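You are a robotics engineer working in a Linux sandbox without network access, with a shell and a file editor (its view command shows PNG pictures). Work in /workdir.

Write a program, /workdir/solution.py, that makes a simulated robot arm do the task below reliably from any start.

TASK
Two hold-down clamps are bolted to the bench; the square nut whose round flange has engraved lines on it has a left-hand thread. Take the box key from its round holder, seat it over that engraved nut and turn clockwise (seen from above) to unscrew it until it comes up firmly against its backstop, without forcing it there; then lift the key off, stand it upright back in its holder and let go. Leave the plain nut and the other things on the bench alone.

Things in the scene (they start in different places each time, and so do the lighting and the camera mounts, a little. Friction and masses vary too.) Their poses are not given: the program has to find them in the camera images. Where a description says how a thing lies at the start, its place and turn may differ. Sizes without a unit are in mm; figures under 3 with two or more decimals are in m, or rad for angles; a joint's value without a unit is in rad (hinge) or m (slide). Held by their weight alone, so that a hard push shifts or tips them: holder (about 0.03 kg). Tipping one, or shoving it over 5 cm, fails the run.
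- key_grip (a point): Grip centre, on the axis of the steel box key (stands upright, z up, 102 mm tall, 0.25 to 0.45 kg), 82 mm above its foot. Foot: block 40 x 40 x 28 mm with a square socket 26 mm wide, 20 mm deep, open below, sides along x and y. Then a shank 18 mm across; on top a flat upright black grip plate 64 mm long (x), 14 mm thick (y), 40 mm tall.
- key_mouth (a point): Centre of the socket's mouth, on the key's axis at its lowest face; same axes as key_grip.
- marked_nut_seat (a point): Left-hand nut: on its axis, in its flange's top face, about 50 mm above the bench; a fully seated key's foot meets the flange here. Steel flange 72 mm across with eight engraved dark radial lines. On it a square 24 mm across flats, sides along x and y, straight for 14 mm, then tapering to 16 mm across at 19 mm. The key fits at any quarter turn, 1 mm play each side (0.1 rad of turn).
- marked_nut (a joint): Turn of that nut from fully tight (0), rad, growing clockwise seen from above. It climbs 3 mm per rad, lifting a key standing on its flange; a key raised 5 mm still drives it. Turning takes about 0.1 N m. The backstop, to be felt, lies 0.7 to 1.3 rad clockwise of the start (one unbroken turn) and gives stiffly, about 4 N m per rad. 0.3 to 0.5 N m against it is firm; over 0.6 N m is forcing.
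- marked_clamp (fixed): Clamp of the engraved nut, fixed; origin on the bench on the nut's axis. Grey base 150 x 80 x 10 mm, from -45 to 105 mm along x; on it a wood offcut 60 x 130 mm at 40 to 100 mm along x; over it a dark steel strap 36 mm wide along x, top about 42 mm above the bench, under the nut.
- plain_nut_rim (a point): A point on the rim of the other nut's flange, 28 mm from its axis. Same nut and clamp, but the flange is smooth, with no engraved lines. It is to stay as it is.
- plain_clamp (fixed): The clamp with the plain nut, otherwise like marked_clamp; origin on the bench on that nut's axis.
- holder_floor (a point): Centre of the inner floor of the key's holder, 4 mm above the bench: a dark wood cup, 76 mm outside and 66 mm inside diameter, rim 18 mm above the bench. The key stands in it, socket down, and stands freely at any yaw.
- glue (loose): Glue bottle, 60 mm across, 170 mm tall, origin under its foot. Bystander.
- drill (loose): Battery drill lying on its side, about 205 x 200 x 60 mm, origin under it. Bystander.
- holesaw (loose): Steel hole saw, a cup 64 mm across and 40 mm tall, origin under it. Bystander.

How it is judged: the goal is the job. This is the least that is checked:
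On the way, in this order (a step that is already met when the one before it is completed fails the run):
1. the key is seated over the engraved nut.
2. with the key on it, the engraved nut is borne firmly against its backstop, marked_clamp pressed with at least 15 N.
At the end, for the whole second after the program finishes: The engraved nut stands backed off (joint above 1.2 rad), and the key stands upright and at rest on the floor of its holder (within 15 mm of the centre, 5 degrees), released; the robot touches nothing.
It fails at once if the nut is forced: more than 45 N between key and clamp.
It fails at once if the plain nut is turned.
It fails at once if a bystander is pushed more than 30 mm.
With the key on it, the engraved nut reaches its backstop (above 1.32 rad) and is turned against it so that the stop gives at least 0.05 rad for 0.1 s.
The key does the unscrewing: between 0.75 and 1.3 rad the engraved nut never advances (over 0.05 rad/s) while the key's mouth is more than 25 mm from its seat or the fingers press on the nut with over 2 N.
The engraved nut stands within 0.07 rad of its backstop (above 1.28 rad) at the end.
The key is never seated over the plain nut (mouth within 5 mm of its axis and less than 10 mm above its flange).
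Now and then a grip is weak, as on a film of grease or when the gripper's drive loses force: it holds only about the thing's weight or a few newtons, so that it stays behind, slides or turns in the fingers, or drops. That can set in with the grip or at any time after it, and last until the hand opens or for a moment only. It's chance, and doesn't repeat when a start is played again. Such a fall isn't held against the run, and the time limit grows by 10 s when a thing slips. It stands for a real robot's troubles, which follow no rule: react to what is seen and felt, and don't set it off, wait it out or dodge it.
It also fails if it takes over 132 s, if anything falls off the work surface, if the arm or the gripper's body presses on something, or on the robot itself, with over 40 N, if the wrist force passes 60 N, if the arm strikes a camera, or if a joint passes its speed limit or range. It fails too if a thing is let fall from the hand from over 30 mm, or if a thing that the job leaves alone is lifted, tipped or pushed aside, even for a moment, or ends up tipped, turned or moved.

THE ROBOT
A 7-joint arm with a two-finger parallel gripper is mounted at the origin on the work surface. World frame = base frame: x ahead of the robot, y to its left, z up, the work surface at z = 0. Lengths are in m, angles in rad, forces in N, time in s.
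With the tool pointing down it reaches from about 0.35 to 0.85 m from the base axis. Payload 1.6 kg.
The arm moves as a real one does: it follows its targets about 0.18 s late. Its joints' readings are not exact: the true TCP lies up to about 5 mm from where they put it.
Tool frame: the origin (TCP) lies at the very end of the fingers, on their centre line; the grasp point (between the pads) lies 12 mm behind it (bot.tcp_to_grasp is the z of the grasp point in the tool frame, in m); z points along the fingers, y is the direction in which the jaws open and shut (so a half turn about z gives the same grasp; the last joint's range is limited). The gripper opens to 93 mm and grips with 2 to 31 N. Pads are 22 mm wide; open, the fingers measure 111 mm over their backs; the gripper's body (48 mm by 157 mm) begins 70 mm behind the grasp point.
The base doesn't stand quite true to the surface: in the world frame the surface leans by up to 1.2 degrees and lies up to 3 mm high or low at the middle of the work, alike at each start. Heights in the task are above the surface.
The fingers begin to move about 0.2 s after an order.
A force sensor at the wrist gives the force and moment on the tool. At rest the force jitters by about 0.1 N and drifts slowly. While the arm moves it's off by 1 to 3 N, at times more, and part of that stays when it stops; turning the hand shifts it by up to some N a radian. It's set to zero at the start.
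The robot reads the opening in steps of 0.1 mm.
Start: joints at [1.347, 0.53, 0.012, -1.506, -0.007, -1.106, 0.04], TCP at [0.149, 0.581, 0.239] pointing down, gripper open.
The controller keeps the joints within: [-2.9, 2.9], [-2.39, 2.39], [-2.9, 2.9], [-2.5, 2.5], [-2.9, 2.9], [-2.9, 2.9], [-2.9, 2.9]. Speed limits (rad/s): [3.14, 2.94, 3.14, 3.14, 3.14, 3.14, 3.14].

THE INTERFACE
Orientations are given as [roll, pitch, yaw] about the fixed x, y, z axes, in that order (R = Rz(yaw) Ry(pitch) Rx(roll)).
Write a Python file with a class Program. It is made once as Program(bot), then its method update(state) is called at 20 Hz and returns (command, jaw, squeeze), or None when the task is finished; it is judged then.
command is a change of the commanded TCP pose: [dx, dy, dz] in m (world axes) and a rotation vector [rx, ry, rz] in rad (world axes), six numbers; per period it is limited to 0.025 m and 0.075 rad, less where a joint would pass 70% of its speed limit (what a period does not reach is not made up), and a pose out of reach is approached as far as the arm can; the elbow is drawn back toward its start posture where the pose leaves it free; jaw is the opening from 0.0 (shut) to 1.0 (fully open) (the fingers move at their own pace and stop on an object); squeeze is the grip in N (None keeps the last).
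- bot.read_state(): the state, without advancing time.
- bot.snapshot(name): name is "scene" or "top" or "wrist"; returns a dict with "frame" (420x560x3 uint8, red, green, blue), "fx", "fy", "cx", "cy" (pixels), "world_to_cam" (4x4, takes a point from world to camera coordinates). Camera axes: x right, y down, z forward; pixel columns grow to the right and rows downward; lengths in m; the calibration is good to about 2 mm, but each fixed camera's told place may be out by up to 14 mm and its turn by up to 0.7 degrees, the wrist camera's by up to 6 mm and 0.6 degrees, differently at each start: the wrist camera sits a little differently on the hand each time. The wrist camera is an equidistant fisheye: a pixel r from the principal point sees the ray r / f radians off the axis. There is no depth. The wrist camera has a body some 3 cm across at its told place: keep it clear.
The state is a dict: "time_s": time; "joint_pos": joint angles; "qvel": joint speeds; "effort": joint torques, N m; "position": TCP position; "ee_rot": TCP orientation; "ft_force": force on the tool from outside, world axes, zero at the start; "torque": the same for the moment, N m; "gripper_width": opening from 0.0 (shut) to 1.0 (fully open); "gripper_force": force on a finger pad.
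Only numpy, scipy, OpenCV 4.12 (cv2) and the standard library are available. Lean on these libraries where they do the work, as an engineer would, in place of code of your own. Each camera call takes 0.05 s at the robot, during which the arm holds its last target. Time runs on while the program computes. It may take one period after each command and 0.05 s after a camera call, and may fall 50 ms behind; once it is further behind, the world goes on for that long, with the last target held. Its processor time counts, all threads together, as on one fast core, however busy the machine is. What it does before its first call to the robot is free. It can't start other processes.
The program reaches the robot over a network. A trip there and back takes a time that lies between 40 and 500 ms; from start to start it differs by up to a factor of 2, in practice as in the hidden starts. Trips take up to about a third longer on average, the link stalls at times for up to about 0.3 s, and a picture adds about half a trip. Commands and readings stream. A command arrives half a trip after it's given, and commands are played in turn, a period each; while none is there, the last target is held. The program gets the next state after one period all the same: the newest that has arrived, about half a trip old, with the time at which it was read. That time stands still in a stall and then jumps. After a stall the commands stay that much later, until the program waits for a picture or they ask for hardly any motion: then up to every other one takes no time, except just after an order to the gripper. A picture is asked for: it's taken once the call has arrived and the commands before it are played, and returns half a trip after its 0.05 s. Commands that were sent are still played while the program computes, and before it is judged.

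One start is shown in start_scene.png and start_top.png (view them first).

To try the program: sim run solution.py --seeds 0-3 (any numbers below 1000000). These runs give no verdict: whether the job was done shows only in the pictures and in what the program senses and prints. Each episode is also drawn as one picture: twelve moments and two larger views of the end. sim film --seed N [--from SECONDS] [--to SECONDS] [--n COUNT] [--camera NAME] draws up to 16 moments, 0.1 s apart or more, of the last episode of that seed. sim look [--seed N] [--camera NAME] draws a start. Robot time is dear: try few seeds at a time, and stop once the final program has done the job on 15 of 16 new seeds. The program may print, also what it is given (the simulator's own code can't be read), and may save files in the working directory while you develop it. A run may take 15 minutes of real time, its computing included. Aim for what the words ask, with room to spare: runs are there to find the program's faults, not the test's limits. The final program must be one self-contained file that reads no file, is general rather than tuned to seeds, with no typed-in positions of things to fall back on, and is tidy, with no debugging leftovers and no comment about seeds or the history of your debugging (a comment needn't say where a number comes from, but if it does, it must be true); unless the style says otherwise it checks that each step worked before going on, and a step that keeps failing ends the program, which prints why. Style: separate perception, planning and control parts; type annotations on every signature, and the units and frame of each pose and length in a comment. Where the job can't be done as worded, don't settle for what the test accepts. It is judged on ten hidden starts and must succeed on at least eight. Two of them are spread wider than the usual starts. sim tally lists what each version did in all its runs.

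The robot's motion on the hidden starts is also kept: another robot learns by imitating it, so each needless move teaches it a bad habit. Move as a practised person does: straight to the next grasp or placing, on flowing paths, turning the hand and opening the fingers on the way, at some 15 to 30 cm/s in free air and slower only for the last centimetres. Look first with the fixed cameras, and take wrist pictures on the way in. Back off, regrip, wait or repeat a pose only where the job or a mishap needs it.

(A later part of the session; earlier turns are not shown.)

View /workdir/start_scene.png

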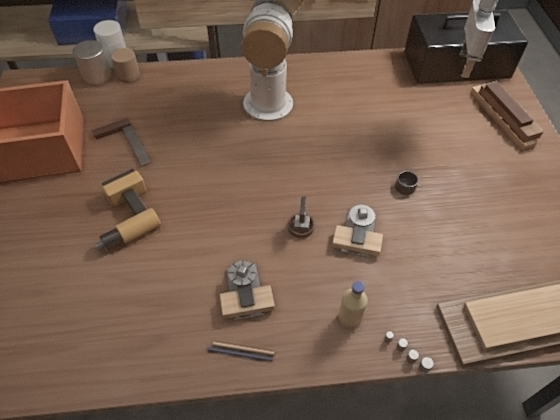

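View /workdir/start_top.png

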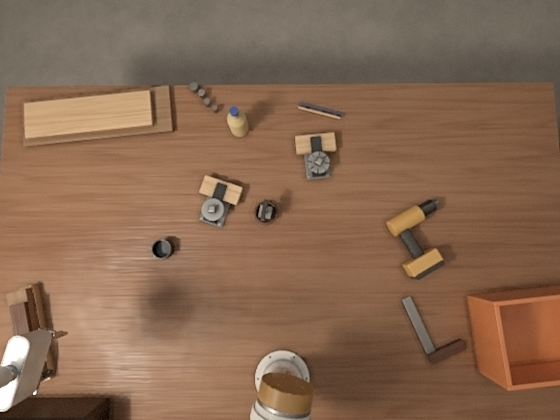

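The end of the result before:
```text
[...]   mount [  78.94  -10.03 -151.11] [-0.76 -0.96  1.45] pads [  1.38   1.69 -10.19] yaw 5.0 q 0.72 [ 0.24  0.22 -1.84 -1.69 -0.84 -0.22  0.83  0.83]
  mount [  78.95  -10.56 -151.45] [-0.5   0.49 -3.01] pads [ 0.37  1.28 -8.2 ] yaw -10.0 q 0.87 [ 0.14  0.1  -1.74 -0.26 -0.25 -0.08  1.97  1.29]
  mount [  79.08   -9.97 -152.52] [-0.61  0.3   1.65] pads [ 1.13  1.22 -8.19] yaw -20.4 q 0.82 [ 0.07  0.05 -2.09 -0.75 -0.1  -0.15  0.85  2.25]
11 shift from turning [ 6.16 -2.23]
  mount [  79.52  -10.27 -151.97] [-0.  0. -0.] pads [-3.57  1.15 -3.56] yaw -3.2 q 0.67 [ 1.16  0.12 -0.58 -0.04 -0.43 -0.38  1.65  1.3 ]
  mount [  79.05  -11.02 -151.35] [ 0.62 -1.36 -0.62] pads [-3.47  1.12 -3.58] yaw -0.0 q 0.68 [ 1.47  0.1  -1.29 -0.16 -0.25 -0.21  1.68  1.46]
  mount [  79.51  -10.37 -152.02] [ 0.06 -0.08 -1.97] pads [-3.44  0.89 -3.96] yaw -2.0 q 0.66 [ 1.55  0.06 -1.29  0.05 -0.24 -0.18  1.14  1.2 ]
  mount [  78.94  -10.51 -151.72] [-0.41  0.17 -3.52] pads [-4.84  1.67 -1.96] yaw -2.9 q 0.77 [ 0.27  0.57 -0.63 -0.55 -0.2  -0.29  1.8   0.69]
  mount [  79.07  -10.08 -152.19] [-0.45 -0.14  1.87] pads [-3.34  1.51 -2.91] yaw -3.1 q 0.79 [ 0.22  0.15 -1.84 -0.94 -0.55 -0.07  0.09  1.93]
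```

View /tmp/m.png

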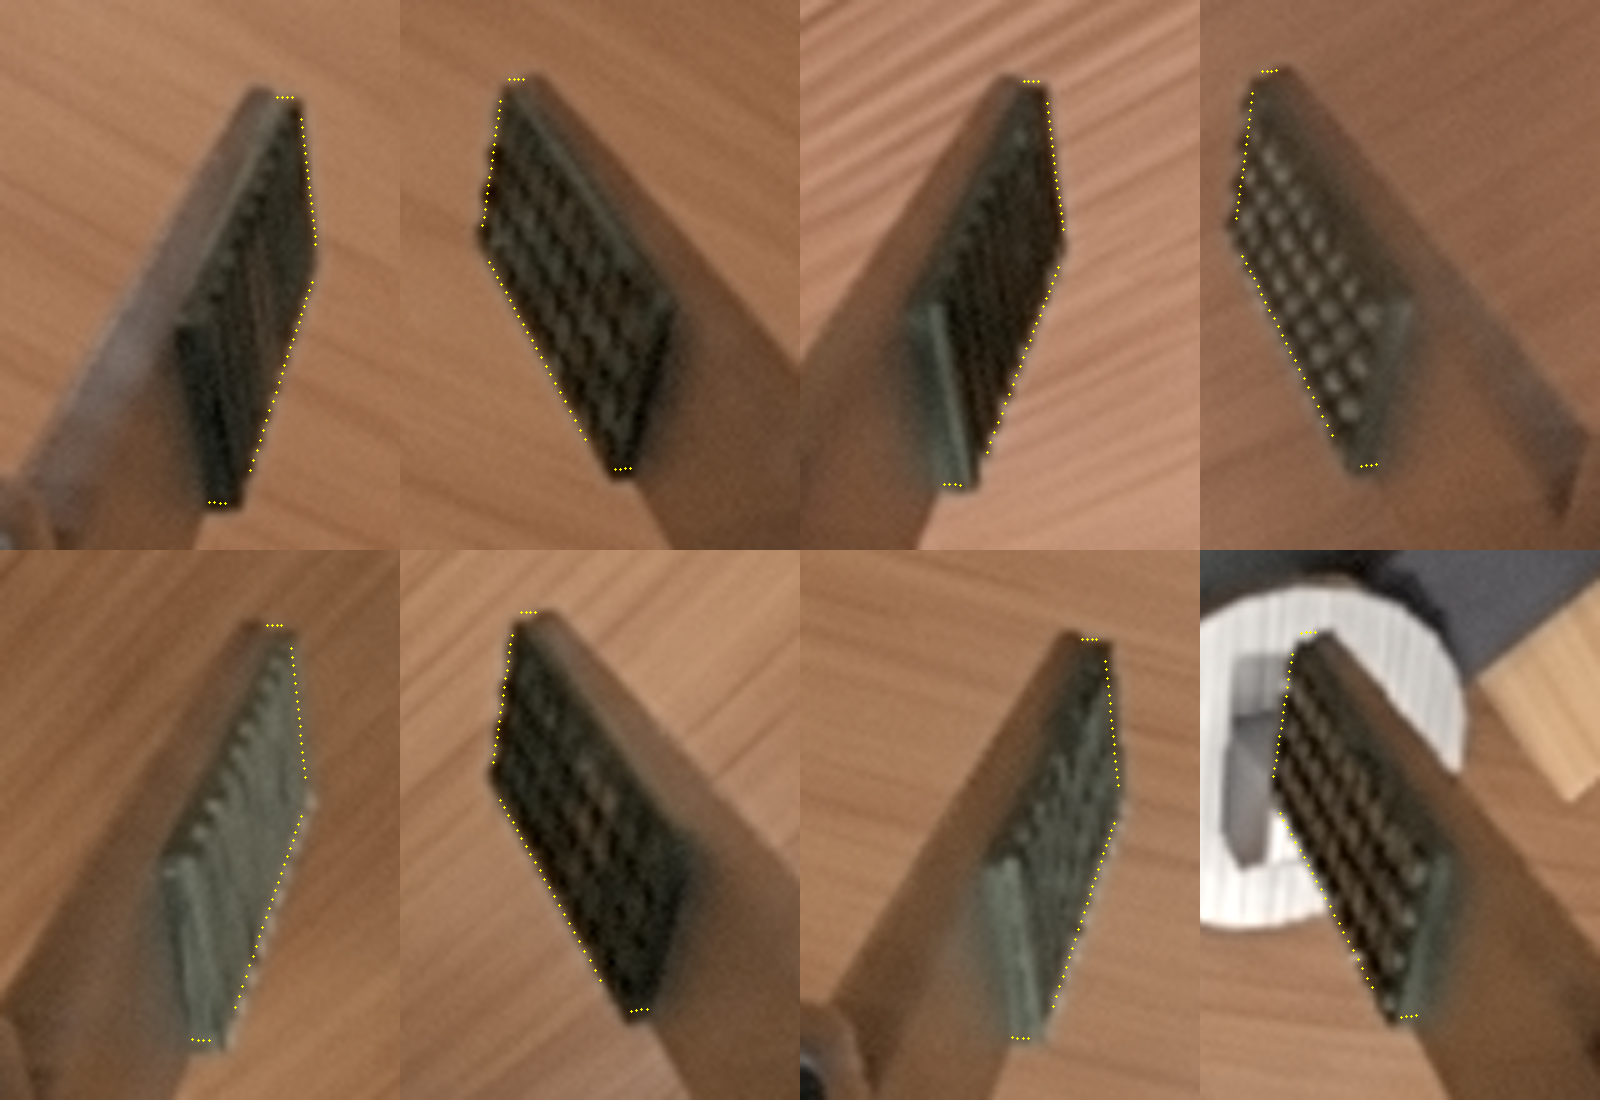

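```bash
cd /workdir; cat > dev/a4.py <<'E'
from p2 import *
import pickle
np.set_printoptions(precision=2,suppress=True,linewidth=170)
def tool(s):
    T=np.eye(4);T[:3,:3]=Rotation.from_euler('xyz',s['ee_rot']).as_matrix();T[:3,3]=s['position'];return T
def pads(g=.048,xf=-.0105,zt=0,zb=-.042,xn=.0105):
    E=np.vstack([seg([xn,g+.003,zt],[xn,g+.0005,zt],1,.0005),seg([.008,g,zt],[-.008,g,zt],1,.001),seg([xf,g,-.003],[xf,g,-.036],1,.0015)])
    return np.vstack([E*[1,1,1,SG,SG,SG,1],E*[1,-1,1,-SG,SG,-SG,1]])
sh=pickle.load(open('dev/data/shift.pkl','rb'));ims=[]
SG=-1
for i in (0,1,6,11):
    d=pickle.load(open(f'dev/data/p{i}.pkl','rb'))
    M=d['pics'][0][0]['world_to_cam']@tool(d['pics'][0][1])
    print(i,'shift from turning',sh[i]*1e3)
    for k,(w,st,c) in enumerate(d['pics']):
        v=replace(View.of(w,True),w2c=M);E=pads()
        v=replace(v,image=np.dstack([2*(v.image[...,0]-.9*v.image[...,1])]*3))
        im=cv2.GaussianBlur(v.image,None,1);G=np.sqrt((cv2.Sobel(im,-1,1,0)**2+cv2.Sobel(im,-1,0,1)**2).sum(-1));gv=replace(v,image=np.dstack([G]*3))
        S=np.vstack([grid(np.array([0,0,z]),.009,.0005).reshape(-1,3) for z in np.arange(-.008,.0081,.002)])
        s=S[gv.colours(S[:,None]+E[:,:3])[...,0].mean(1).argmax()]
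        T,q,e=fit(v,E,pose(s),[.01,.01,.01,.001,.001,.01],(3,2))
        print('  pads',T[:3,3]*1e3,'sum',(T[:2,3]+sh[i])*1e3,'yaw %.1f q %.2f'%(T[1,0]*1e3,q),np.array([np.nanmedian(x) for h in e.reshape(2,-1) for x in np.split(h,[5,21])]))
E
python3 -W ignore dev/a4.py
```

```text
0 shift from turning [ 5.11 -0.9 ]
  pads [-5.1   1.71 -1.71] sum [0.01 0.81] yaw -6.7 q 0.85 [ 0.75 -0.51  0.24  0.98 -0.05  0.05]
  pads [-5.06  1.54 -0.84] sum [0.06 0.64] yaw -12.9 q 0.92 [ 1.37 -0.19  0.13  0.81 -0.02  0.02]
  pads [-5.37  1.7  -0.65] sum [-0.26  0.79] yaw -22.6 q 0.83 [ 1.43 -0.31  0.1   0.03  0.13 -0.21]
  pads [-5.76  1.56 -0.7 ] sum [-0.64  0.65] yaw -1.0 q 0.70 [ 0.11 -0.06  1.78  0.88 -0.12  0.16]
  pads [-5.35  1.48 -0.76] sum [-0.24  0.58] yaw -10.0 q 0.69 [  nan -0.28  0.13  0.78 -0.03  0.02]
1 shift from turning [4.36 4.54]
  pads [-4.14 -4.44 -0.18] sum [0.22 0.1 ] yaw -9.3 q 0.90 [ 1.51 -0.13  0.09  1.18 -0.05  0.06]
  pads [-3.97 -4.41 -0.18] sum [0.39 0.13] yaw -10.5 q 0.88 [ 1.62 -0.3   0.09  1.24 -0.05  0.05]
  pads [-4.01 -4.5   0.07] sum [0.35 0.04] yaw -13.4 q 0.90 [ 1.67 -0.16  0.16  1.15 -0.04  0.05]
  pads [-4.09 -4.4  -0.03] sum [0.26 0.14] yaw -6.3 q 0.88 [ 1.32 -0.09  0.09  1.83 -0.02  0.03]
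  pads [-4.28 -4.4  -0.12] sum [0.08 0.14] yaw -7.4 q 0.90 [ 1.05 -0.15  0.16  1.   -0.05  0.05]
6 shift from turning [ 1.72 -1.2 ]
  pads [-1.64  1.62 -3.43] sum [0.08 0.42] yaw -13.4 q 0.87 [ 1.5  -0.27  0.19  1.35 -0.04  0.02]
  pads [-1.68  1.67 -3.33] sum [0.04 0.48] yaw -5.6 q 0.90 [ 1.49 -0.06  0.04  1.44 -0.09  0.13]
  pads [-1.65  1.66 -3.63] sum [0.07 0.46] yaw -7.5 q 0.85 [ 1.5  -0.23  0.08  1.52 -0.03  0.07]
  pads [-1.93  1.66 -3.34] sum [-0.21  0.46] yaw -8.8 q 0.91 [ 1.42 -0.11  0.09  1.29 -0.07  0.06]
  pads [-1.7   1.59 -3.54] sum [0.02 0.39] yaw -12.8 q 0.88 [ 1.88 -0.13  0.19  1.16 -0.03  0.06]
11 shift from turning [ 6.16 -2.23]
  pads [-6.29  1.79  2.56] sum [-0.13 -0.44] yaw 2.7 q 0.88 [ 1.55 -0.05  0.04  1.6  -0.07  0.07]
  pads [-6.21  1.89  2.31] sum [-0.06 -0.34] yaw 6.4 q 0.85 [ 1.81 -0.07  0.17  1.51 -0.38  0.14]
  pads [-6.18  1.9   2.73] sum [-0.03 -0.33] yaw 7.1 q 0.87 [ 1.73 -0.01  0.08  1.82 -0.22  0.2 ]
  pads [-6.4   1.75  2.47] sum [-0.24 -0.48] yaw 2.4 q 0.88 [ 1.6  -0.03  0.12  1.15 -0.08  0.12]
  pads [-6.17  1.79  2.6 ] sum [-0.02 -0.44] yaw -2.7 q 0.88 [  nan  0.03 -0.    1.51 -0.12  0.1 ]
```

```bash
cd /workdir; cat > solution.py <<'E'
"""Back the engraved left-hand nut off to its backstop with the box key, and put the key back.

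Units are m, rad, N, N m and s throughout. A Pose is a 4x4 transform, in the world
(robot base) frame unless a comment names another. The things' own frames, z up:
  key     origin at the centre of the socket's mouth, x along the grip plate
  nut     origin on the axis in the flange's top face, x and y along the square's sides
  holder  origin at the centre of the inner floor
"hand" is the tool frame: origin at the TCP, z along the fingers, y across the jaws.
"""
from collections import deque
from collections.abc import Generator, Sequence
from typing import Any, NamedTuple

import cv2
import numpy as np
from numpy.typing import ArrayLike
from scipy import ndimage
from scipy.optimize import least_squares
from scipy.spatial.transform import Rotation

Array = np.ndarray
Pose = np.ndarray
# One row per sample of a model's edges: point (m), unit tangent, polarity. Polarity 1
# says that the picture is brighter left of the tangent, 0 that either side may be.
Edges = np.ndarray
Motion = Generator[Array, None, Any]  # yields one six-number command per period

cv2.setNumThreads(1)


class Failure(Exception):
    """The job cannot go on."""


class Mishap(Exception):
    """A step went wrong; letting go of the key and taking it afresh may mend it."""


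# ======================================================================================
# Geometry
# ======================================================================================

class Box(NamedTuple):
    centre: Pose  # in the frame of the thing it belongs to, or in the world once placed
    half: Array   # half sizes, m

    def placed(self, frame: Pose) -> "Box":
        return Box(frame @ self.centre, self.half)

    def corners(self) -> Array:
        return apply(self.centre, (2 * np.array(list(np.ndindex(2, 2, 2))) - 1) * self.half)


def pose(position: ArrayLike = (0, 0, 0), rotvec: ArrayLike = (0, 0, 0)) -> Pose:
    result = np.eye(4)
    result[:3, :3] = cv2.Rodrigues(np.array(rotvec, float))[0]
    result[:3, 3] = position
    return result


def upright(position: ArrayLike, yaw: float) -> Pose:
    return pose(position, (0, 0, yaw))


def spin(angle: float) -> Pose:
    return upright((0, 0, 0), angle)


def shifted(frame: Pose, shift: ArrayLike) -> Pose:
    """The frame moved by shift (m, world axes)."""
    return pose(shift) @ frame


def raised(frame: Pose, height: float) -> Pose:
    return shifted(frame, (0, 0, height))


def apply(frame: Pose, points: Array) -> Array:
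    return points @ frame[:3, :3].T + frame[:3, 3]


def yaw_of(frame: Pose) -> float:
    return float(np.arctan2(frame[1, 0], frame[0, 0]))


def lean_of(frame: Pose) -> float:
    return float(np.arccos(np.clip(frame[2, 2], -1, 1)))


def level_distance(a: Pose, b: Pose) -> float:
    return float(np.linalg.norm(a[:2, 3] - b[:2, 3]))


def difference(goal: Pose, start: Pose) -> Array:
    """Shift (m) and rotation vector (rad), world axes, that take start to goal."""
    turn = Rotation.from_matrix(goal[:3, :3] @ start[:3, :3].T).as_rotvec()
    return np.r_[goal[:3, 3] - start[:3, 3], turn]


def nearest_turn(angle: float, wanted: float, period: float) -> float:
    """angle plus the multiple of period that brings it nearest to wanted."""
    return angle + period * round((wanted - angle) / period)


def lattice(half: ArrayLike, step: ArrayLike) -> Array:
    """Offsets (nx, ny, nz, 3) that fill a box of the given half sizes."""
    axes = [np.arange(-round(h / s), round(h / s) + 1) * s
            for h, s in np.broadcast(half, step)]
    return np.stack(np.meshgrid(*axes, indexing="ij"), -1)


def ring(radius: float, height: float, count: int = 24) -> Array:
    angle = np.arange(count) * 2 * np.pi / count
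    return np.c_[radius * np.cos(angle), radius * np.sin(angle), np.full(count, height)]


# Sizes, m. Boxes are in the key's frame; heights are above the bench unless noted.
KEY_FOOT = Box(pose((0, 0, 0.014)), np.array([0.020, 0.020, 0.014]))
KEY_SHANK = Box(pose((0, 0, 0.045)), np.array([0.009, 0.009, 0.017]))
KEY_PLATE = Box(pose((0, 0, 0.082)), np.array([0.032, 0.007, 0.020]))
FLANGE_HEIGHT, FLANGE_RADIUS = 0.050, 0.036
SQUARE_HEIGHT = 0.019  # above the flange
NUT_CLIMB = 0.003      # per rad
HOLDER_FLOOR, HOLDER_RIM = 0.004, 0.018
HOLDER_INNER, HOLDER_OUTER = 0.033, 0.038  # radii
GLUE_HEIGHT, GLUE_RADIUS = 0.170, 0.030
JAW_SPAN = 0.093


# ======================================================================================
# Perception: cameras and edge models
# ======================================================================================

class View(NamedTuple):
    image: Array      # float RGB
    focal: Array      # px
    principal: Array  # px
    to_camera: Pose   # world to camera
    fisheye: bool

    @staticmethod
    def of(shot: dict[str, Any], fisheye: bool = False) -> "View":
        return View(np.asarray(shot["frame"], np.float32), np.array([shot["fx"], shot["fy"]]),
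                    np.array([shot["cx"], shot["cy"]]), np.array(shot["world_to_cam"]), fisheye)

    def eye(self) -> Array:
        return np.linalg.inv(self.to_camera)[:3, 3]

    def project(self, points: Array) -> Array:
        seen = apply(self.to_camera, points)
        across, depth = seen[..., :2], seen[..., 2:]
        if not self.fisheye:
            return across / depth * self.focal + self.principal
        off_axis = np.hypot(seen[..., :1], seen[..., 1:2]) + 1e-12
        return across * (np.arctan2(off_axis, depth) / off_axis) * self.focal + self.principal

    def on_level(self, pixel: Array, height: float) -> Array:
        """The point at world z = height that a pixel of a fixed camera sees."""
        ray = np.append((pixel - self.principal) / self.focal, 1) @ self.to_camera[:3, :3]
        return self.eye() + ray * (height - self.eye()[2]) / ray[2]


def sample(image: Array, pixels: Array) -> Array:
    """Bilinear samples at an (n, m, 2) array of pixels."""
    return cv2.remap(image, pixels.astype(np.float32), None, cv2.INTER_LINEAR,
                     borderMode=cv2.BORDER_REPLICATE)


def segment(start: ArrayLike, end: ArrayLike, polarity: int = 0, step: float = 0.002) -> Edges:
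    span = np.subtract(end, start)
    length = np.linalg.norm(span)
    count = max(1, round(length / step))
    points = start + (np.arange(count)[:, None] + 0.5) / count * span
    return np.c_[points, np.tile(np.append(span / length, polarity), (count, 1))]


def polygon(corners: Array, step: float = 0.003) -> Edges:
    return np.vstack([segment(a, b, 0, step) for a, b in zip(corners, np.roll(corners, -1, 0))])


def placed_edges(frame: Pose, edges: Edges) -> Edges:
    return np.c_[apply(frame, edges[:, :3]), edges[:, 3:6] @ frame[:3, :3].T, edges[:, 6]]


def flange_edges() -> Edges:
    """Rim and engraved lines, nut frame. The lines lie 22.5 degrees off the square's sides."""
    inner, outer, half = 0.0216, 0.035, 0.0014
    rim = ring(FLANGE_RADIUS, 0, 64)
    sector = np.vstack([segment((inner + 0.001, half, 0), (outer, half, 0), 1),
                        segment((outer, -half, 0), (inner + 0.001, -half, 0), 1),
                        segment((inner, -half / 2, 0), (inner, half / 2, 0), 1, 0.0005),
                        *(segment(rim[i], rim[i + 1], 0, 0.002) for i in range(1, 7))])
    return np.vstack([placed_edges(spin((k + 0.5) * np.pi / 4), sector) for k in range(8)])


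def square_edges() -> Edges:
    """Foot, shoulder and top of the nut's square, nut frame."""
    levels = ((0.012, 0.0), (0.012, 0.014), (0.008, SQUARE_HEIGHT))
    return np.vstack([polygon(apply(spin(np.pi / 4), ring(half * np.sqrt(2), z, 4)), 0.002)
                      for half, z in levels])


def pad_edges() -> Edges:
    """Outline of the fully open pads as the wrist camera sees them, hand frame."""
    y = 0.048
    one = np.vstack([segment((-0.0105, y, -0.036), (-0.0105, y, -0.003), 1, 0.0015),
                     segment((-0.008, y, 0), (0.008, y, 0), 1, 0.001),
                     segment((0.0098, y + 0.0005, 0), (0.0098, y + 0.003, 0), 1, 0.0005)])
    return np.vstack([one, one * (1, -1, 1, -1, 1, -1, 1)])


def box_edges(box: Box, eye: Array) -> Edges:
    """Edges of the faces turned well toward the eye, in the frame that box and eye share."""
    local_eye = apply(np.linalg.inv(box.centre), eye)
    faces = [np.empty((0, 7))]
    for axis in range(3):
        side = np.sign(local_eye[axis])
        square = [(side, 1, 1), (side, -1, 1), (side, -1, -1), (side, 1, -1)]
        if abs(local_eye[axis]) - box.half[axis] > 0.2 * np.linalg.norm(local_eye):
            faces.append(polygon(np.roll(square, axis, 1) * box.half))
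    return placed_edges(box.centre, np.vstack(faces))


def unhidden(view: View, edges: Edges, frame: Pose, screens: Sequence[Box]) -> Edges:
    """Those edges of a thing at frame that no screen (world frame) hides from the camera."""
    points = apply(frame, edges[:, :3])
    clear = np.ones(len(edges), bool)
    for screen in screens:
        to_box = np.linalg.inv(screen.centre)
        eye = apply(to_box, view.eye())
        rays = apply(to_box, points) - eye + 1e-12
        slabs = np.stack([(-screen.half - eye) / rays, (screen.half - eye) / rays])
        enter, leave = slabs.min(0).max(1), slabs.max(0).min(1)
        clear &= (enter > leave) | (enter > 0.995) | (leave < 0)
    return edges[clear]


def edge_tensor(view: View, blur: float) -> Array:
    """Colour structure tensor (xx, xy, yy) per pixel, smoothed over blur px."""
    gx, gy = (cv2.Sobel(view.image, -1, dx, 1 - dx, scale=1 / 8) for dx in (1, 0))
    mean = np.full((1, 3), 1 / 3)
    tensor = cv2.merge([cv2.transform(term, mean) for term in (gx * gx, gx * gy, gy * gy)])
    return cv2.GaussianBlur(tensor, None, blur)


def project_edges(view: View, edges: Edges) -> tuple[Array, Array]:
    """Pixels of world edges, and their unit normals in the picture (left of the tangent)."""
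    pixels = view.project(edges[:, :3])
    along = view.project(edges[:, :3] + 1e-4 * edges[:, 3:6]) - pixels
    return pixels, along[:, ::-1] * (1, -1) / np.linalg.norm(along, axis=1, keepdims=True)


def edge_support(view: View, tensor: Array, edges: Edges, shifts: Array) -> Array:
    """For each shift (m) of the world edges, how well the picture's run along them, -1 to 1."""
    nx, ny = project_edges(view, edges)[1].T
    xx, xy, yy = cv2.split(sample(tensor, view.project(shifts[:, None] + edges[:, :3])))
    return (((xx - yy) * (nx * nx - ny * ny) + 4 * xy * nx * ny) / (xx + yy + 30)).mean(1)


def search(view: View, models: Sequence[tuple[Pose, Edges]], shifts: Array,
           blur: float = 1.2) -> Pose:
    """The best supported pose among all models (pose, own edges) and all shifts (m, world)."""
    tensor, shifts = edge_tensor(view, blur), shifts.reshape(-1, 3)
    scores = np.array([
        edge_support(view, tensor, placed_edges(frame, edges[::1 + len(edges) // 100]), shifts)
        for frame, edges in models])
    model, shift = np.unravel_index(scores.argmax(), scores.shape)
    return shifted(models[model][0], shifts[shift])


def match_edges(view: View, edges: Edges, reach: float) -> tuple[Array, Array, Array]:
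    """Nearest strong edge within reach px of each world edge: pixel, normal, whether found."""
    pixels, normals = project_edges(view, edges)
    step = 0.125
    offsets = np.arange(-reach - 1, reach + 1 + step / 2, step)
    profiles = sample(view.image, pixels[:, None] + offsets[:, None] * normals[:, None])
    slope = ndimage.gaussian_filter1d(profiles, 0.6 / step, 1, order=1, mode="nearest") / step
    strength = np.where(edges[:, 6:] > 0, slope.mean(-1), np.sqrt((slope ** 2).mean(-1)))
    peaks = strength * (strength == ndimage.maximum_filter1d(strength, 3, 1))
    peaks = peaks * np.exp(-0.5 * (offsets / reach) ** 2)
    return pixels + offsets[peaks.argmax(1), None] * normals, normals, peaks.max(1) > 3


def refine(view: View, edges: Edges, guess: Pose, doubt: ArrayLike) -> tuple[Pose, float]:
    """Fit a thing's pose to the picture; also give the share of its edges that agree.

    doubt is the guess's standard error along (m) and about (rad) the thing's own axes.
    """
    def moved(x: Array) -> Pose:
        return guess @ pose(*np.split(x * doubt, 2))

    def misses(x: Array) -> Array:
        return ((view.project(apply(moved(x), edges[:, :3])) - pixels) * normals).sum(1)[found]

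    def cauchy_cost(x: Array, scale: float) -> Array:
        miss = misses(x) / scale
        return np.r_[1.5 * scale * np.sign(miss) * np.sqrt(np.log1p(miss ** 2)), x]

    best = np.zeros(6)
    for reach in (5, 3, 2):
        pixels, normals, found = match_edges(view, placed_edges(moved(best), edges), reach)
        best = least_squares(cauchy_cost, best, args=(reach / 5,), method="lm", ftol=1e-4).x
    return moved(best), float(np.sum(abs(misses(best)) < 1) / len(edges))


# ======================================================================================
# Perception: first look with the fixed cameras (good to about 2 cm)
# ======================================================================================

class Layout(NamedTuple):
    key: Pose
    nut: Pose           # its yaw is right up to a multiple of 45 degrees
    glue: Array | None  # the bottle's cap, m, world; None if not seen


def steel_spots(top: View) -> Array:
    """Centres (m, world) of the grey or black things on the wooden bench within reach."""
    step = 0.004
    points = lattice((0.34, 0.6, 0), step)[:, :, 0] + (0.55, 0, 0.04)
    colour = sample(top.image, top.project(points))
    warmth = (colour[..., 0] - colour[..., 2]) / (colour.sum(-1) + 90)
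    cold = np.clip(1 - warmth / np.median(warmth), 0, 1)
    blob = cv2.GaussianBlur(cold, None, 0.02 / step) - cv2.GaussianBlur(cold, None, 0.06 / step)
    reach = np.hypot(points[..., 0], points[..., 1])
    return points[(blob == ndimage.maximum_filter(blob, 13)) & (blob > 0.17)
                  & (reach > 0.3) & (reach < 0.9)]


def engraving_near(view: View, guess: Array, reach: float) -> tuple[float, Pose]:
    """Best eightfold pattern of dark lines within reach of guess: purity (0 to 1), nut pose."""
    count = 48
    centres = guess + lattice((reach, reach, 0), 0.002).reshape(-1, 3)
    circle = view.project(guess + ring(0.028, 0, count)) - view.project(guess)
    grey = cv2.cvtColor(view.image, cv2.COLOR_RGB2GRAY)
    around = np.log(sample(grey, view.project(centres)[:, None] + circle) + 10)
    spectrum = np.fft.rfft(around, axis=1) / count
    power = abs(spectrum) ** 2
    purity = (power[:, 8] + power[:, 16]) / (power[:, 1:].sum(1) + 1e-4)
    best = purity.argmax()
    return float(purity[best]), upright(centres[best], -np.angle(spectrum[best, 8]) / 8)


def likeness(view: View, parts: Sequence[tuple[Array, int]], spot: Array, yaws: Array,
             reach: int) -> Array:
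    """Match a drawing of convex parts (corners, grey level) within reach px of spot.

    One row per yaw: the correlation, then the matched position (m, world).
    """
    half = 28
    middle = np.round(view.project(spot + (0, 0, 0.04)))
    patch = cv2.getRectSubPix(view.image, (2 * (half + reach) + 1,) * 2, middle.tolist())
    bench = np.median(patch, (0, 1))
    rows = []
    for yaw in yaws:
        drawing = np.full((2 * half + 1, 2 * half + 1, 3), bench, np.float32)
        mask = np.zeros(drawing.shape[:2], np.uint8)
        for corners, grey in parts:
            pixels = view.project(apply(upright(spot, yaw), corners)) - middle + half
            hull = cv2.convexHull(np.round(pixels * 16).astype(np.int32))
            cv2.fillConvexPoly(drawing, hull, (1.1 * grey, grey, 0.95 * grey), shift=4)
            cv2.fillConvexPoly(mask, hull, 1, shift=4)
        scores = cv2.matchTemplate(patch, cv2.GaussianBlur(drawing, None, 0.7),
                                   cv2.TM_CCOEFF_NORMED, mask=cv2.dilate(mask, np.ones((7, 7))))
        _, score, _, place = cv2.minMaxLoc(np.nan_to_num(scores, posinf=0))
        rows.append([score, *view.on_level(view.project(spot) + place - reach, spot[2])])
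    return np.array(rows)


def key_in_holder_near(top: View, scene: View, spot: Array) -> tuple[float, Pose]:
    """How much more a spot looks like the key in its holder than like a bare cup; key pose."""
    floor = np.append(spot[:2], HOLDER_FLOOR)
    holder = np.vstack([ring(HOLDER_OUTER, z - HOLDER_FLOOR) for z in (0, HOLDER_RIM)])
    hole_saw = np.vstack([ring(0.032, z - HOLDER_FLOOR) for z in (0, 0.040)])
    key = [(holder, 34), (KEY_FOOT.corners(), 50), (KEY_FOOT.corners()[1::2], 115),
           (KEY_SHANK.corners(), 50), (KEY_PLATE.corners(), 44)]

    def in_both(parts: Sequence[tuple[Array, int]], yaws: Array) -> Array:
        return (likeness(top, parts, floor, yaws, 6) + likeness(scene, parts, floor, yaws, 16)) / 2

    as_cup = in_both([(hole_saw, 34)], np.zeros(1))[0, 0]
    if in_both(key, np.zeros(1))[0, 0] < 0.38:
        return -1.0, pose(floor)
    yaws = np.arange(-6, 6) * np.pi / 12
    rows = in_both(key, yaws)
    best = rows[:, 0].argmax()
    return float(rows[best, 0] - as_cup / 2), upright(rows[best, 1:], yaws[best])


def glue_cap(top: View, scene: View) -> Array | None:
    """The place (m, world) at the bottle's height that looks blue to both cameras."""
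    points = lattice((0.4, 0.6, 0), 0.005)[:, :, 0] + (0.6, 0, GLUE_HEIGHT - 0.005)
    blues = []
    for view in (top, scene):
        colour = sample(view.image, view.project(points))
        blue = colour[..., 2] > 1.2 * colour[..., :2].max(-1) + 8
        blues.append(cv2.GaussianBlur(blue.astype(np.float32), None, 4))
    both = np.sqrt(blues[0] * blues[1])
    return points.reshape(-1, 3)[both.argmax()] if both.max() > 0.05 else None


def survey(top: View, scene: View) -> Layout | None:
    """Find the key and the engraved nut; None unless both are plain to see."""
    spots = steel_spots(top)
    nuts = []
    for spot in spots:
        purity, above = engraving_near(top, np.append(spot[:2], FLANGE_HEIGHT), 0.026)
        second, ahead = engraving_near(scene, above[:3, 3], 0.05)
        nuts.append(((purity + second) / 2, shifted(above, difference(ahead, above)[:3] / 2)))
    keys = [key_in_holder_near(top, scene, spot) for spot in spots]
    nut_score, nut = max(nuts, key=lambda found: found[0], default=(0, None))
    key_score, key = max(keys, key=lambda found: found[0], default=(0, None))
    return Layout(key, nut, glue_cap(top, scene)) if nut_score > 0.35 and key_score > 0.25 else None


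# ======================================================================================
# Perception: close look with the wrist camera (good to about 1 mm, relative to the hand)
# ======================================================================================

def calibrate_mount(view: View, hand: Pose) -> Pose | None:
    """The true hand-to-camera transform, from where the open pads appear in the picture."""
    told = view.to_camera @ hand
    redness = 2 * view.image[..., 0] - 1.8 * view.image[..., 1]  # green pads on brown wood
    in_hand = view._replace(image=cv2.merge([redness] * 3), to_camera=told)
    edges = pad_edges()
    guess = search(in_hand, [(pose(), edges)], lattice((0.009, 0.009, 0.006), (0.001, 0.001, 0.002)))
    error, agreed = refine(in_hand, edges, guess, (0.01, 0.01, 0.01, 0.001, 0.001, 0.005))
    return told @ error if agreed > 0.5 else None


def key_boxes(key: Pose, margin: float = 0.0) -> list[Box]:
    return [Box(key @ box.centre, box.half + margin) for box in (KEY_FOOT, KEY_SHANK, KEY_PLATE)]


def hand_boxes(hand: Pose, opening: float) -> list[Box]:
    """The gripper's body and fingers at the given opening (m)."""
    body = Box(pose((0, 0, -0.102)), np.array([0.026, 0.080, 0.020]))
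    fingers = [Box(pose((0, side * (opening / 2 + 0.005), -0.040)), np.array([0.013, 0.007, 0.041]))
               for side in (-1, 1)]
    return [box.placed(hand) for box in (body, *fingers)]


def key_edges(view: View, key: Pose, screens: Sequence[Box]) -> Edges:
    """The edges (key frame) that show when the key is at this pose."""
    eye = apply(np.linalg.inv(key), view.eye())
    edges = np.vstack([box_edges(box, eye) for box in (KEY_FOOT, KEY_PLATE)])
    return unhidden(view, edges, key, [*screens, *key_boxes(key)])


def find_key(view: View, guesses: Sequence[Pose], shifts: Array, doubt: ArrayLike,
             screens: Sequence[Box]) -> Pose | None:
    """The key's pose near one of the guesses, shifted by one of shifts (m, world)."""
    key = search(view, [(guess, key_edges(view, guess, screens)) for guess in guesses], shifts)
    key, agreed = refine(view, key_edges(view, key, screens), key, doubt)
    return key if agreed > 0.55 else None


def find_standing_key(view: View, hand: Pose, guess: Pose) -> Pose | None:
    guesses = [guess @ spin(angle) for angle in np.linspace(-0.45, 0.45, 7)]
    return find_key(view, guesses, lattice((0.03, 0.03, 0), 0.002),
                    (0.01, 0.01, 0.006, 0.008, 0.008, 0.2), hand_boxes(hand, JAW_SPAN))


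def find_held_key(view: View, hand: Pose, guess: Pose) -> Pose | None:
    """The key between the pads, where it may have slid or swung in the plane of its plate."""
    pivot = KEY_PLATE.centre
    guesses = [guess @ pivot @ pose((0, 0, -slide), (0, swing, 0)) @ np.linalg.inv(pivot)
               for swing in np.linspace(-0.2, 0.2, 5) for slide in (0, 0.02)]
    shifts = lattice((0.008, 0, 0.009), (0.001, 0.001, 0.003)) @ guess[:3, :3].T
    return find_key(view, guesses, shifts, (0.005, 0.002, 0.005, 0.008, 0.05, 0.01),
                    hand_boxes(hand, 2 * KEY_PLATE.half[1]))


def find_nut(view: View, guess: Pose, screens: Sequence[Box]) -> Pose | None:
    """The engraved nut near guess; a smooth flange does not pass."""
    flange = flange_edges()
    nut = search(view, [(guess, unhidden(view, flange, guess, screens))],
                 lattice((0.03, 0.03, 0), 0.0015))
    nut, agreed = refine(view, unhidden(view, flange, nut, screens), nut,
                         (0.01, 0.01, 0.01, 0.008, 0.008, 0.2))
    if agreed < 0.65:
        return None
    tensor, square = edge_tensor(view, 0.8), square_edges()

    def square_support(frame: Pose) -> float:
        edges = placed_edges(frame, unhidden(view, square, frame, screens))
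        return float(edge_support(view, tensor, edges, np.zeros((1, 3)))[0])

    return max((nut, nut @ spin(np.pi / 4)), key=square_support)


def find_holder(view: View, guess: Pose, screens: Sequence[Box], reach: float) -> Pose | None:
    """The holder within reach (m) of guess, by the two edges of its rim."""
    rim = np.vstack([polygon(ring(radius, HOLDER_RIM - HOLDER_FLOOR, 64), 0.004)
                     for radius in (HOLDER_INNER, HOLDER_OUTER)])
    holder = search(view, [(guess, unhidden(view, rim, guess, screens))],
                    lattice((reach, reach, 0), 0.001), 0.8)
    holder, agreed = refine(view, unhidden(view, rim, holder, screens), holder,
                            (0.002, 0.002, 0.0005, 0.002, 0.002, 0.001))
    return holder if agreed > 0.45 else None


# ======================================================================================
# Planning
# ======================================================================================

GRASP = pose((0, 0, 0.067), (np.pi, 0, 0))  # the hand in the key's frame: pads cover the plate
LOOK_RISE = 0.065    # m, hand above the grasp while it looks at the standing key
CLEARANCE = 0.030    # m, under the carried key; allows for its sliding in the fingers
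NUT_STANDOFF = 0.035  # m, key short of the nut, so that the camera sees the square past it
HAND_RADIUS = 0.095  # m, about the hand's axis, of the gripper's body and the camera
TRAVEL_SPEED, NEAR_SPEED = 0.22, 0.08  # m/s, mean over a leg
TURN_SPEED = 0.85    # rad/s, mean over a leg


class Leg(NamedTuple):
    goal: Pose                   # of the hand
    speed: float = TRAVEL_SPEED  # m/s
    overlap: float = 0.0         # s by which it begins before the previous leg ends


def leg_progress(change: Array, speed: float) -> Array:
    """The share of a leg to do in each period: smooth ramps about a steady middle."""
    length, angle = np.linalg.norm(change[:3]), np.linalg.norm(change[3:])
    duration = max(length / speed, 2.2 * np.sqrt(length), angle / TURN_SPEED, 0.1)
    count = int(np.ceil(duration / PERIOD))
    time = (np.arange(count) + 0.5) * PERIOD
    ramp = np.minimum(np.minimum(time, time[::-1]) / min(0.7, 0.4 * duration), 1)
    pace = np.sin(ramp * np.pi / 2) ** 2
    return pace / pace.sum()


def blend(start: Pose, legs: Sequence[Leg]) -> Array:
    """One command per period for a path on which each leg flows into the next."""
    commands, begin = np.zeros((0, 6)), 0
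    for leg in legs:
        change = difference(leg.goal, start)
        shares = leg_progress(change, leg.speed)
        begin = max(begin, len(commands) - round(leg.overlap / PERIOD))
        end = begin + len(shares)
        commands = np.pad(commands, ((0, max(0, end - len(commands))), (0, 0)))
        commands[begin:end] += shares[:, None] * change
        start = leg.goal
    return commands


def passes_glue(start: Pose, goal: Pose, glue: Array | None, radius: float) -> bool:
    """Whether a disc of radius (m) going from start to goal would come near the bottle."""
    if glue is None:
        return False
    path = np.linspace(start[:2, 3], goal[:2, 3], 50)
    return bool(np.linalg.norm(path - glue[:2], axis=1).min() < radius + GLUE_RADIUS + 0.015)


def hop(start: Pose, goal: Pose, height: float) -> list[Leg]:
    """Up to at least height (m, world z of the TCP), across, and down onto goal."""
    height = max(height, goal[2, 3])
    return [Leg(raised(start, max(0, height - start[2, 3]))),
            Leg(raised(goal, height - goal[2, 3]), overlap=0.3),
            Leg(goal, overlap=0.3)]


def seated_key(nut: Pose, key_yaw: float) -> Pose:
    """The key's pose on the nut, at the quarter turn nearest to key_yaw."""
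    return upright(nut[:3, 3], nearest_turn(yaw_of(nut), key_yaw, np.pi / 2))


def stands_on(key: Pose, base: Pose, radius: float) -> bool:
    """Whether the key stands upright on base's level, within radius (m) of its origin."""
    return (level_distance(key, base) < radius and abs(key[2, 3] - base[2, 3]) < 0.007
            and lean_of(key) < 0.07)


# ======================================================================================
# Control
# ======================================================================================

PERIOD = 0.05
CARRY_GRIP, TURN_GRIP = 18.0, 31.0  # N; the lighter grip lets the key give if it lands hard
RELEASE_OPENING = 0.045  # m
TOUCH_FORCE = 4.0        # N
NUT_DRAG = 0.1           # N m, until it has been measured
FIRM_TORQUE = 0.32       # N m against the backstop, on top of the drag
MOST_TORQUE = 0.46       # N m in all
STOP_STIFFNESS = 4.0     # N m/rad
FREE_TURN, MOST_TURN = 0.6, 1.8  # rad of the key: the backstop lies between them
SOCKET_PLAY = 0.09       # rad each way


class Arm:
    """Keeps the commanded pose and the recent readings, and turns paths into commands."""

    def __init__(self, state: dict[str, Any]) -> None:
        self.readings: deque[dict[str, Any]] = deque([state], maxlen=3)
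        self.target: Pose = self.hand()
        self.opening = JAW_SPAN    # m, as ordered
        self.squeeze = CARRY_GRIP  # N, as ordered
        self.holding = False

    def sense(self, state: dict[str, Any]) -> None:
        if state["time_s"] > self.time():
            self.readings.append(state)

    def rest_at(self, state: dict[str, Any]) -> None:
        """Start afresh from a reading taken at a standstill."""
        self.readings.clear()
        self.readings.append(state)
        self.target = self.hand()

    def time(self) -> float:
        return self.readings[-1]["time_s"]

    def hand(self) -> Pose:
        state = self.readings[-1]
        return pose(state["position"], Rotation.from_euler("xyz", state["ee_rot"]).as_rotvec())

    def gap(self) -> float:
        """Measured opening of the jaws, m."""
        return self.readings[-1]["gripper_width"] * JAW_SPAN

    def mean(self, name: str) -> Array:
        return np.mean([state[name] for state in self.readings], 0)

    def step(self, command: Array) -> Motion:
        self.target = shifted(self.target, command[:3])
        self.target[:3, :3] = pose(rotvec=command[3:])[:3, :3] @ self.target[:3, :3]
        yield command

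    def step_to(self, goal: Pose) -> Motion:
        self.check_grip()
        yield from self.step(difference(goal, self.target))

    def key_lost(self) -> bool:
        return self.holding and self.gap() < 0.011

    def check_grip(self) -> None:
        if self.key_lost():
            raise Mishap("the key slipped out of the fingers")

    def pause(self, duration: float) -> Motion:
        for _ in range(round(duration / PERIOD)):
            yield np.zeros(6)

    def follow(self, legs: Sequence[Leg]) -> Motion:
        for command in blend(self.target, legs):
            if self.key_lost():
                for share in (0.8, 0.6, 0.4, 0.2):
                    yield from self.step(share * command)
            self.check_grip()
            yield from self.step(command)

    def grip(self) -> Motion:
        """Close on the key's plate."""
        self.opening, self.squeeze = 0.0, CARRY_GRIP
        deadline = self.time() + 3
        while self.time() < deadline:
            yield np.zeros(6)
            gaps = np.array([state["gripper_width"] for state in self.readings]) * JAW_SPAN
            if np.ptp(gaps) < 0.0004 and abs(gaps[-1] - 2 * KEY_PLATE.half[1]) < 0.002:
                self.holding = True
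                return
        raise Mishap(f"the jaws closed to {1000 * self.gap():.1f} mm, not onto the plate")

    def release(self) -> Motion:
        self.opening, self.holding = JAW_SPAN, False
        deadline = self.time() + 3
        while self.gap() < 0.02:
            if self.time() > deadline:
                raise Failure("the jaws do not open")
            yield np.zeros(6)

    def lower_to_touch(self, goal: Pose, free_force: Array) -> Motion:
        """Go straight down until the key lands; return how far (m) above goal it did.

        Readings come late, so the target is kept on a leash below the last one: that
        bounds the push, however slow the link is.
        """
        while self.mean("ft_force")[2] - free_force[2] < TOUCH_FORCE:
            height, seen = self.target[2, 3] - goal[2, 3], self.hand()[2, 3] - goal[2, 3]
            if seen < -0.008:
                raise Mishap("nothing was felt under the key")
            lowest = max(seen - 0.012, min(seen, 0.001) - 0.0015)
            drop = np.clip(0.3 * (height - lowest), 0, 0.025 * PERIOD)
            yield from self.step_to(raised(self.target, -drop))
        return self.hand()[2, 3] - goal[2, 3]


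class Turner:
    """Turns the seated key clockwise about its own axis, climbing with the nut."""

    def __init__(self, arm: Arm, axis: Array, free_force: Array, free_torque: float) -> None:
        self.arm = arm
        self.start = arm.target
        self.axis = pose(axis)  # a point on the key's axis, m, world
        self.free_force, self.free_torque = free_force, free_torque
        self.angle = 0.0          # rad, clockwise, as commanded
        self.give = np.zeros(3)   # m, world: lift off the flange, and yielding to side load

    def measured(self) -> tuple[float, float]:
        """Clockwise turn of the hand (rad) and the torque that resists it (N m), as last read."""
        yaws = [nearest_turn(state["ee_rot"][2], yaw_of(self.start), 2 * np.pi)
                for state in self.arm.readings]
        return yaw_of(self.start) - np.mean(yaws), self.arm.mean("torque")[2] - self.free_torque

    def advance(self, angle: float) -> Motion:
        self.angle += angle
        load = (self.arm.mean("ft_force") - self.free_force)[:2]
        self.give[:2] += 5e-5 * PERIOD * (load - np.clip(load, -3, 3))
        self.give[2] = min(self.give[2] + 0.01 * PERIOD, 0.002)
        turned = self.axis @ spin(-self.angle) @ np.linalg.inv(self.axis) @ self.start
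        yield from self.arm.step_to(shifted(turned, self.give + (0, 0, NUT_CLIMB * self.angle)))

    def bear_on_backstop(self, free_turn: float) -> Motion:
        """Turn until the backstop is borne firmly; the first free_turn rad are known to be free.

        Beyond that the target leads the last reading by no more than would give the
        wanted torque if the backstop began right there.
        """
        self.arm.squeeze = TURN_GRIP
        drags, speed, firm_since = [NUT_DRAG], 0.0, np.inf
        plate_gap = self.arm.gap()
        while self.arm.time() < firm_since + 0.15:
            angle, torque = self.measured()
            if self.arm.gap() > plate_gap + 0.0015:
                raise Mishap("the key turned in the fingers")
            if angle > MOST_TURN:
                raise Failure("no backstop was felt")
            if 2.5 * SOCKET_PLAY < angle < free_turn:
                drags.append(torque)
            drag = np.median(drags)
            wanted = min(drag + FIRM_TORQUE, MOST_TORQUE)
            firm_since = min(firm_since, self.arm.time()) if torque > wanted - 0.025 else np.inf
            limit = max(free_turn, angle + (wanted - max(torque, drag)) / STOP_STIFFNESS)
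            speed = np.clip(6 * (limit - self.angle), -0.1, min(speed + 2 * PERIOD, 0.6))
            yield from self.advance(speed * PERIOD)

    def ease_off(self) -> Motion:
        """Turn back to the middle of the socket's play, which leaves the nut at its backstop."""
        back = self.measured()[1] / STOP_STIFFNESS + SOCKET_PLAY * 0.7
        for share in leg_progress(np.array([0, 0, 0, 0, 0, 2 * back]), TRAVEL_SPEED):
            yield from self.advance(-share * back)


# ======================================================================================
# The job
# ======================================================================================

ATTEMPTS = 5


class Program:
    def __init__(self, bot: Any) -> None:
        self.bot = bot
        self.arm = Arm(bot.read_state())
        self.mount: Pose | None = None   # hand to wrist camera
        self.key: Pose = pose()          # where the key last stood
        self.nut: Pose = pose()
        self.holder: Pose | None = None
        self.glue: Array | None = None   # m, world
        self.grasp: Pose = GRASP         # the hand in the held key's frame
        self.free_force = np.zeros(3)    # N, world: the reading with the key hanging free
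        self.free_torque = 0.0           # N m about world z, likewise
        self.free_turn = FREE_TURN       # rad that the nut is known to have left
        self.unscrewed = False
        self.steps = self.job()

    def update(self, state: dict[str, Any]) -> tuple[list[float], float, float] | None:
        self.arm.sense(state)
        try:
            command = next(self.steps)
        except StopIteration:
            print("Done: the nut is at its backstop and the key stands in its holder.")
            return None
        except Failure as failure:
            print(f"Stopped: {failure}.")
            return None
        return command.tolist(), self.arm.opening / JAW_SPAN, self.arm.squeeze

    def job(self) -> Motion:
        self.survey_bench()
        for _ in range(ATTEMPTS):
            try:
                yield from self.locate_key()
                if self.unscrewed and stands_on(self.key, self.holder, 0.012):
                    return
                yield from self.take_key()
                if not self.unscrewed:
                    if not stands_on(self.key, self.nut, 0.005):
                        yield from self.seat_key()
                    yield from self.unscrew()
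                yield from self.return_key()
            except Mishap as mishap:
                print(f"At {self.arm.time():.1f} s {mishap}.")
            yield from self.arm.release()
        raise Failure(f"the job was not done in {ATTEMPTS} attempts")

    def survey_bench(self) -> None:
        for _ in range(3):
            layout = survey(View.of(self.bot.snapshot("top")), View.of(self.bot.snapshot("scene")))
            if layout is not None:
                self.key, self.nut, self.glue = layout
                return
        raise Failure("the fixed cameras do not show both the key and the engraved nut")

    def look(self) -> Motion:
        """Let the arm catch up, and return the wrist camera's View."""
        yield from self.arm.pause(0.2)
        view = View.of(self.bot.snapshot("wrist"), fisheye=True)
        self.arm.rest_at(self.bot.read_state())
        self.arm.check_grip()
        if self.mount is None:
            self.mount = calibrate_mount(view, self.arm.target)
        if self.mount is None:
            raise Mishap("the wrist camera does not show the pads")
        self.free_force, self.free_torque = self.arm.mean("ft_force"), self.arm.mean("torque")[2]
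        return view._replace(to_camera=self.mount @ np.linalg.inv(self.arm.target))

    def locate_key(self) -> Motion:
        """Go over the standing key with open jaws and measure its pose."""
        over = raised(self.key @ GRASP, LOOK_RISE)
        yield from self.arm.follow(hop(self.arm.target, over, over[2, 3]))
        view = yield from self.look()
        key = find_standing_key(view, self.arm.target, self.key)
        if key is None:
            raise Mishap("the key was not seen standing")
        if self.holder is None:
            holder = find_holder(view, pose(key[:3, 3]), key_boxes(key, 0.001), 0.007)
            self.holder = pose(key[:3, 3]) if holder is None else holder
            self.nut = shifted(self.nut, difference(self.holder, self.key)[:3])
        self.key = key

    def take_key(self) -> Motion:
        hand = upright(self.key[:3, 3], yaw_of(self.key)) @ GRASP
        hand[:3, 3] = (self.key @ GRASP)[:3, 3]
        self.arm.opening = RELEASE_OPENING
        yield from self.arm.follow([Leg(raised(hand, self.arm.target[2, 3] - hand[2, 3])),
                                    Leg(hand, NEAR_SPEED, overlap=0.4)])
        yield from self.arm.grip()
        self.grasp = GRASP

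    def carry_and_look(self, key: Pose) -> Motion:
        """Carry the key to a pose and measure how it is held; return the View and its screens."""
        height = self.nut[2, 3] + SQUARE_HEIGHT + CLEARANCE + self.grasp[2, 3]
        yield from self.arm.follow(hop(self.arm.target, key @ self.grasp, height))
        view = yield from self.look()
        hand = self.arm.target
        held = find_held_key(view, hand, hand @ np.linalg.inv(self.grasp))
        if held is not None:
            self.grasp = np.linalg.inv(held) @ hand
        return view, (key_boxes(hand @ np.linalg.inv(self.grasp), 0.0015)
                      + hand_boxes(hand, self.arm.gap()))

    def set_down(self, key: Pose, entry: float) -> Motion:
        """Lower the key to a pose, feeling from entry (m) above it; return the height it lands at."""
        hand = key @ self.grasp
        yield from self.arm.follow([Leg(raised(hand, self.arm.target[2, 3] - hand[2, 3])),
                                    Leg(raised(hand, entry), NEAR_SPEED / 2, overlap=0.4)])
        return (yield from self.arm.lower_to_touch(hand, self.free_force))

    def seat_key(self) -> Motion:
        short = pose((-NUT_STANDOFF, 0, SQUARE_HEIGHT + CLEARANCE))
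        view, screens = yield from self.carry_and_look(upright(self.nut[:3, 3], yaw_of(self.key)) @ short)
        nut = find_nut(view, self.nut, screens)
        if nut is None:
            raise Failure("the wrist camera does not show the engraved nut")
        self.nut = nut
        self.key = seated_key(nut, yaw_of(self.key))
        height = yield from self.set_down(self.key, SQUARE_HEIGHT)
        if height > 0.005:
            raise Failure("the key does not go over the nut")

    def unscrew(self) -> Motion:
        axis = np.linalg.inv(self.grasp)[:3, 3] * (1, 0, 1)  # hand frame; the jaws centre it in y
        turner = Turner(self.arm, apply(self.arm.target, axis), self.free_force, self.free_torque)
        yield from turner.bear_on_backstop(self.free_turn)
        self.unscrewed = True
        yield from turner.ease_off()
        self.key = self.arm.target @ np.linalg.inv(self.grasp)

    def return_key(self) -> Motion:
        yaw = yaw_of(self.key)
        rim = HOLDER_RIM - HOLDER_FLOOR
        view, screens = yield from self.carry_and_look(raised(upright(self.holder[:3, 3], yaw), rim + CLEARANCE))
        holder = find_holder(view, self.holder, screens, 0.015)
        if holder is not None:
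            self.holder = holder
        self.key = upright(self.holder[:3, 3], yaw)
        yield from self.set_down(self.key, rim)
E
cat > dev/tail.py <<'E'

# ---- development wrapper: records pictures and readings ----
import pickle as _pk, time as _tm
np.set_printoptions(precision=1, suppress=True, linewidth=170)
_R = dict(pics=[], log=[], fits=[])
_refine = refine
def refine(view, edges, guess, doubt):
    import sys
    T, q = _refine(view, edges, guess, doubt)
    _R['fits'].append((len(_R['pics']) - 1, view.project(apply(T, edges[:, :3])), T, q, sys._getframe(1).f_code.co_name))
    return T, q
class _Bot:
    def __init__(s, b, p): s.b = b; s.p = p
    def read_state(s): return s.b.read_state()
    def snapshot(s, n):
        w = s.b.snapshot(n); p = s.p
        _R['pics'].append((n, w, s.b.read_state(), {k: getattr(p, k) for k in ('key', 'nut', 'holder', 'grasp', 'mount', 'glue')}, p.arm.holding)); return w
_P = Program
class Program(_P):
    def __init__(s, bot): super().__init__(_Bot(bot, s))
    def fault(s, r, names, st): return r
    def update(s, st):
        try: r = super().update(st)
        except Exception:
            import traceback; print(traceback.format_exc()); r = None
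        g = s.steps; names = []
        while g is not None and hasattr(g, 'gi_code'): names.append(g.gi_code.co_name); g = g.gi_yieldfrom
        if r is not None: r = s.fault(r, names, st)
        _R['log'].append((st, s.arm.target.copy(), r, '/'.join(n for n in names[1:] if not n.startswith('step'))))
        if r is None: _pk.dump(_R, open('dev/data/last.pkl', 'wb'))
        return r
E
cat > dev/go.sh <<'E'
#!/bin/bash
# usage: go.sh seeds...   (FAULT=file appends a fault injector)
cd /workdir; cat solution.py dev/tail.py $FAULT > dev/run.py
for s in "$@"; do rm -f dev/data/last.pkl; sim run dev/run.py --seeds $s | grep -v '^1 run' | sed 's/(forces smoothed.*limit)//'; mv dev/data/last.pkl dev/data/r$s$TAG.pkl; done
E
cat > dev/show.py <<'E'
import sys,pickle,cv2,numpy as np
np.set_printoptions(precision=1,suppress=True,linewidth=190)
rows=[]
for s in sys.argv[1:]:
    R=pickle.load(open(f'dev/data/r{s}.pkl','rb'))
    for k,(n,w,st,b,h) in enumerate(R['pics']):
        if n!='wrist':continue
        im=cv2.resize(w['frame'][90:380,170:410,::-1],None,fx=2,fy=2,interpolation=cv2.INTER_CUBIC)
        for j,uv,T,q,nm in R['fits']:
            if j==k:
                print(s,k,nm,T[:3,3]*1e3,'yaw %.3f'%np.arctan2(T[1,0],T[0,0]),'lean',T[:2,2]*57.3,'q %.2f n %d'%(q,len(uv)),'hand',st['position']*1e3,'%.3f'%st['ee_rot'][2])
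                for u in ((uv-[170,90]+.5)*2).astype(int):
                    if 0<=u[0]<480 and 0<=u[1]<580: im[u[1],u[0]]=(0,255,0)
        rows.append(im)
while len(rows)%4:rows.append(rows[0]*0)
cv2.imwrite('/tmp/m.png',np.vstack([np.hstack(rows[i:i+4]) for i in range(0,len(rows),4)]))
E
cat > dev/log.py <<'E'
import sys,pickle,numpy as np,re
np.set_printoptions(precision=1,suppress=True,linewidth=190,floatmode='fixed')
R=pickle.load(open(f'dev/data/r{sys.argv[1]}.pkl','rb'))
for st,T,r,n in R['log'][::int(sys.argv[3])]:
    if re.search(sys.argv[2],n): print('%.2f'%st['time_s'],T[:3,3]*1e3,'%.3f'%np.arctan2(T[1,0],T[0,0]),st['position']*1e3,'%.3f'%st['ee_rot'][2],'F',st['ft_force'],'T %.3f w %.1f g %.0f'%(st['torque'][2],st['gripper_width']*93,st['gripper_force']),n.split('/')[-1][:8])
E
chmod +x dev/go.sh
cat > dev/t_survey.py <<'E'
import sys,pickle,time;sys.path.insert(0,'.')
from solution import *
for i in range(16):
    d=pickle.load(open(f'dev/data/s{i}.pkl','rb'));top,sc=View.of(d['top']),View.of(d['scene'])
    t=time.process_time();L=survey(top,sc);t=time.process_time()-t
    S=steel_spots(top);n=[]
    for s in S:
        p,a=engraving_near(top,np.append(s[:2],.05),.026);n.append((p+engraving_near(sc,a[:3,3],.05)[0])/2)
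    print(i,'%.2fs'%t,np.sort([key_in_holder_near(top,sc,s)[0] for s in S])[::-1][:3].round(2),np.sort(n)[::-1][:2].round(2),L.key[:2,3].round(3),'%.2f'%yaw_of(L.key),L.nut[:2,3].round(3),L.glue.round(3),'%.3f %.3f'%(np.linalg.norm(L.glue[:2]-L.key[:2,3]),np.linalg.norm(L.glue[:2]-L.nut[:2,3])))
E
OPENBLAS_NUM_THREADS=1 python3 dev/t_survey.py
```

```text
0 0.75s [ 0.42  0.23 -1.  ] [0.71 0.21] [0.474 0.131] 0.52 [0.496 0.29 ] [ 0.755 -0.05   0.165] 0.334 0.427
1 0.62s [ 0.62  0.16 -1.  ] [0.74 0.28] [ 0.529 -0.076] -0.52 [ 0.524 -0.309] [0.71  0.02  0.165] 0.205 0.378
2 0.76s [ 0.54  0.19 -1.  ] [0.71 0.26] [0.451 0.019] 0.79 [0.618 0.187] [ 0.75  -0.005  0.165] 0.300 0.233
3 0.84s [ 0.46  0.11 -1.  ] [0.71 0.25] [ 0.468 -0.065] -0.26 [ 0.567 -0.289] [ 0.75  -0.02   0.165] 0.285 0.325
4 0.82s [ 0.51  0.02 -1.  ] [0.75 0.21] [0.552 0.042] 0.79 [0.647 0.137] [ 0.765 -0.015  0.165] 0.220 0.192
5 0.81s [ 0.48  0.23 -1.  ] [0.77 0.21] [ 0.562 -0.033] -0.26 [ 0.551 -0.236] [0.7   0.    0.165] 0.142 0.279
Traceback (most recent call last):
  File "/workdir/dev/t_survey.py", line 9, in <module>
    print(i,'%.2fs'%t,np.sort([key_in_holder_near(top,sc,s)[0] for s in S])[::-1][:3].round(2),np.sort(n)[::-1][:2].round(2),L.key[:2,3].round(3),'%.2f'%yaw_of(L.key),L.nut[:2,3].round(3),L.glue.round(3),'%.3f %.3f'%(np.linalg.norm(L.glue[:2]-L.key[:2,3]),np.linalg.norm(L.glue[:2]-L.nut[:2,3])))
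                                                                                                                                                                                            ^^^^^^^^^^^^
AttributeError: 'NoneType' object has no attribute 'round'
```

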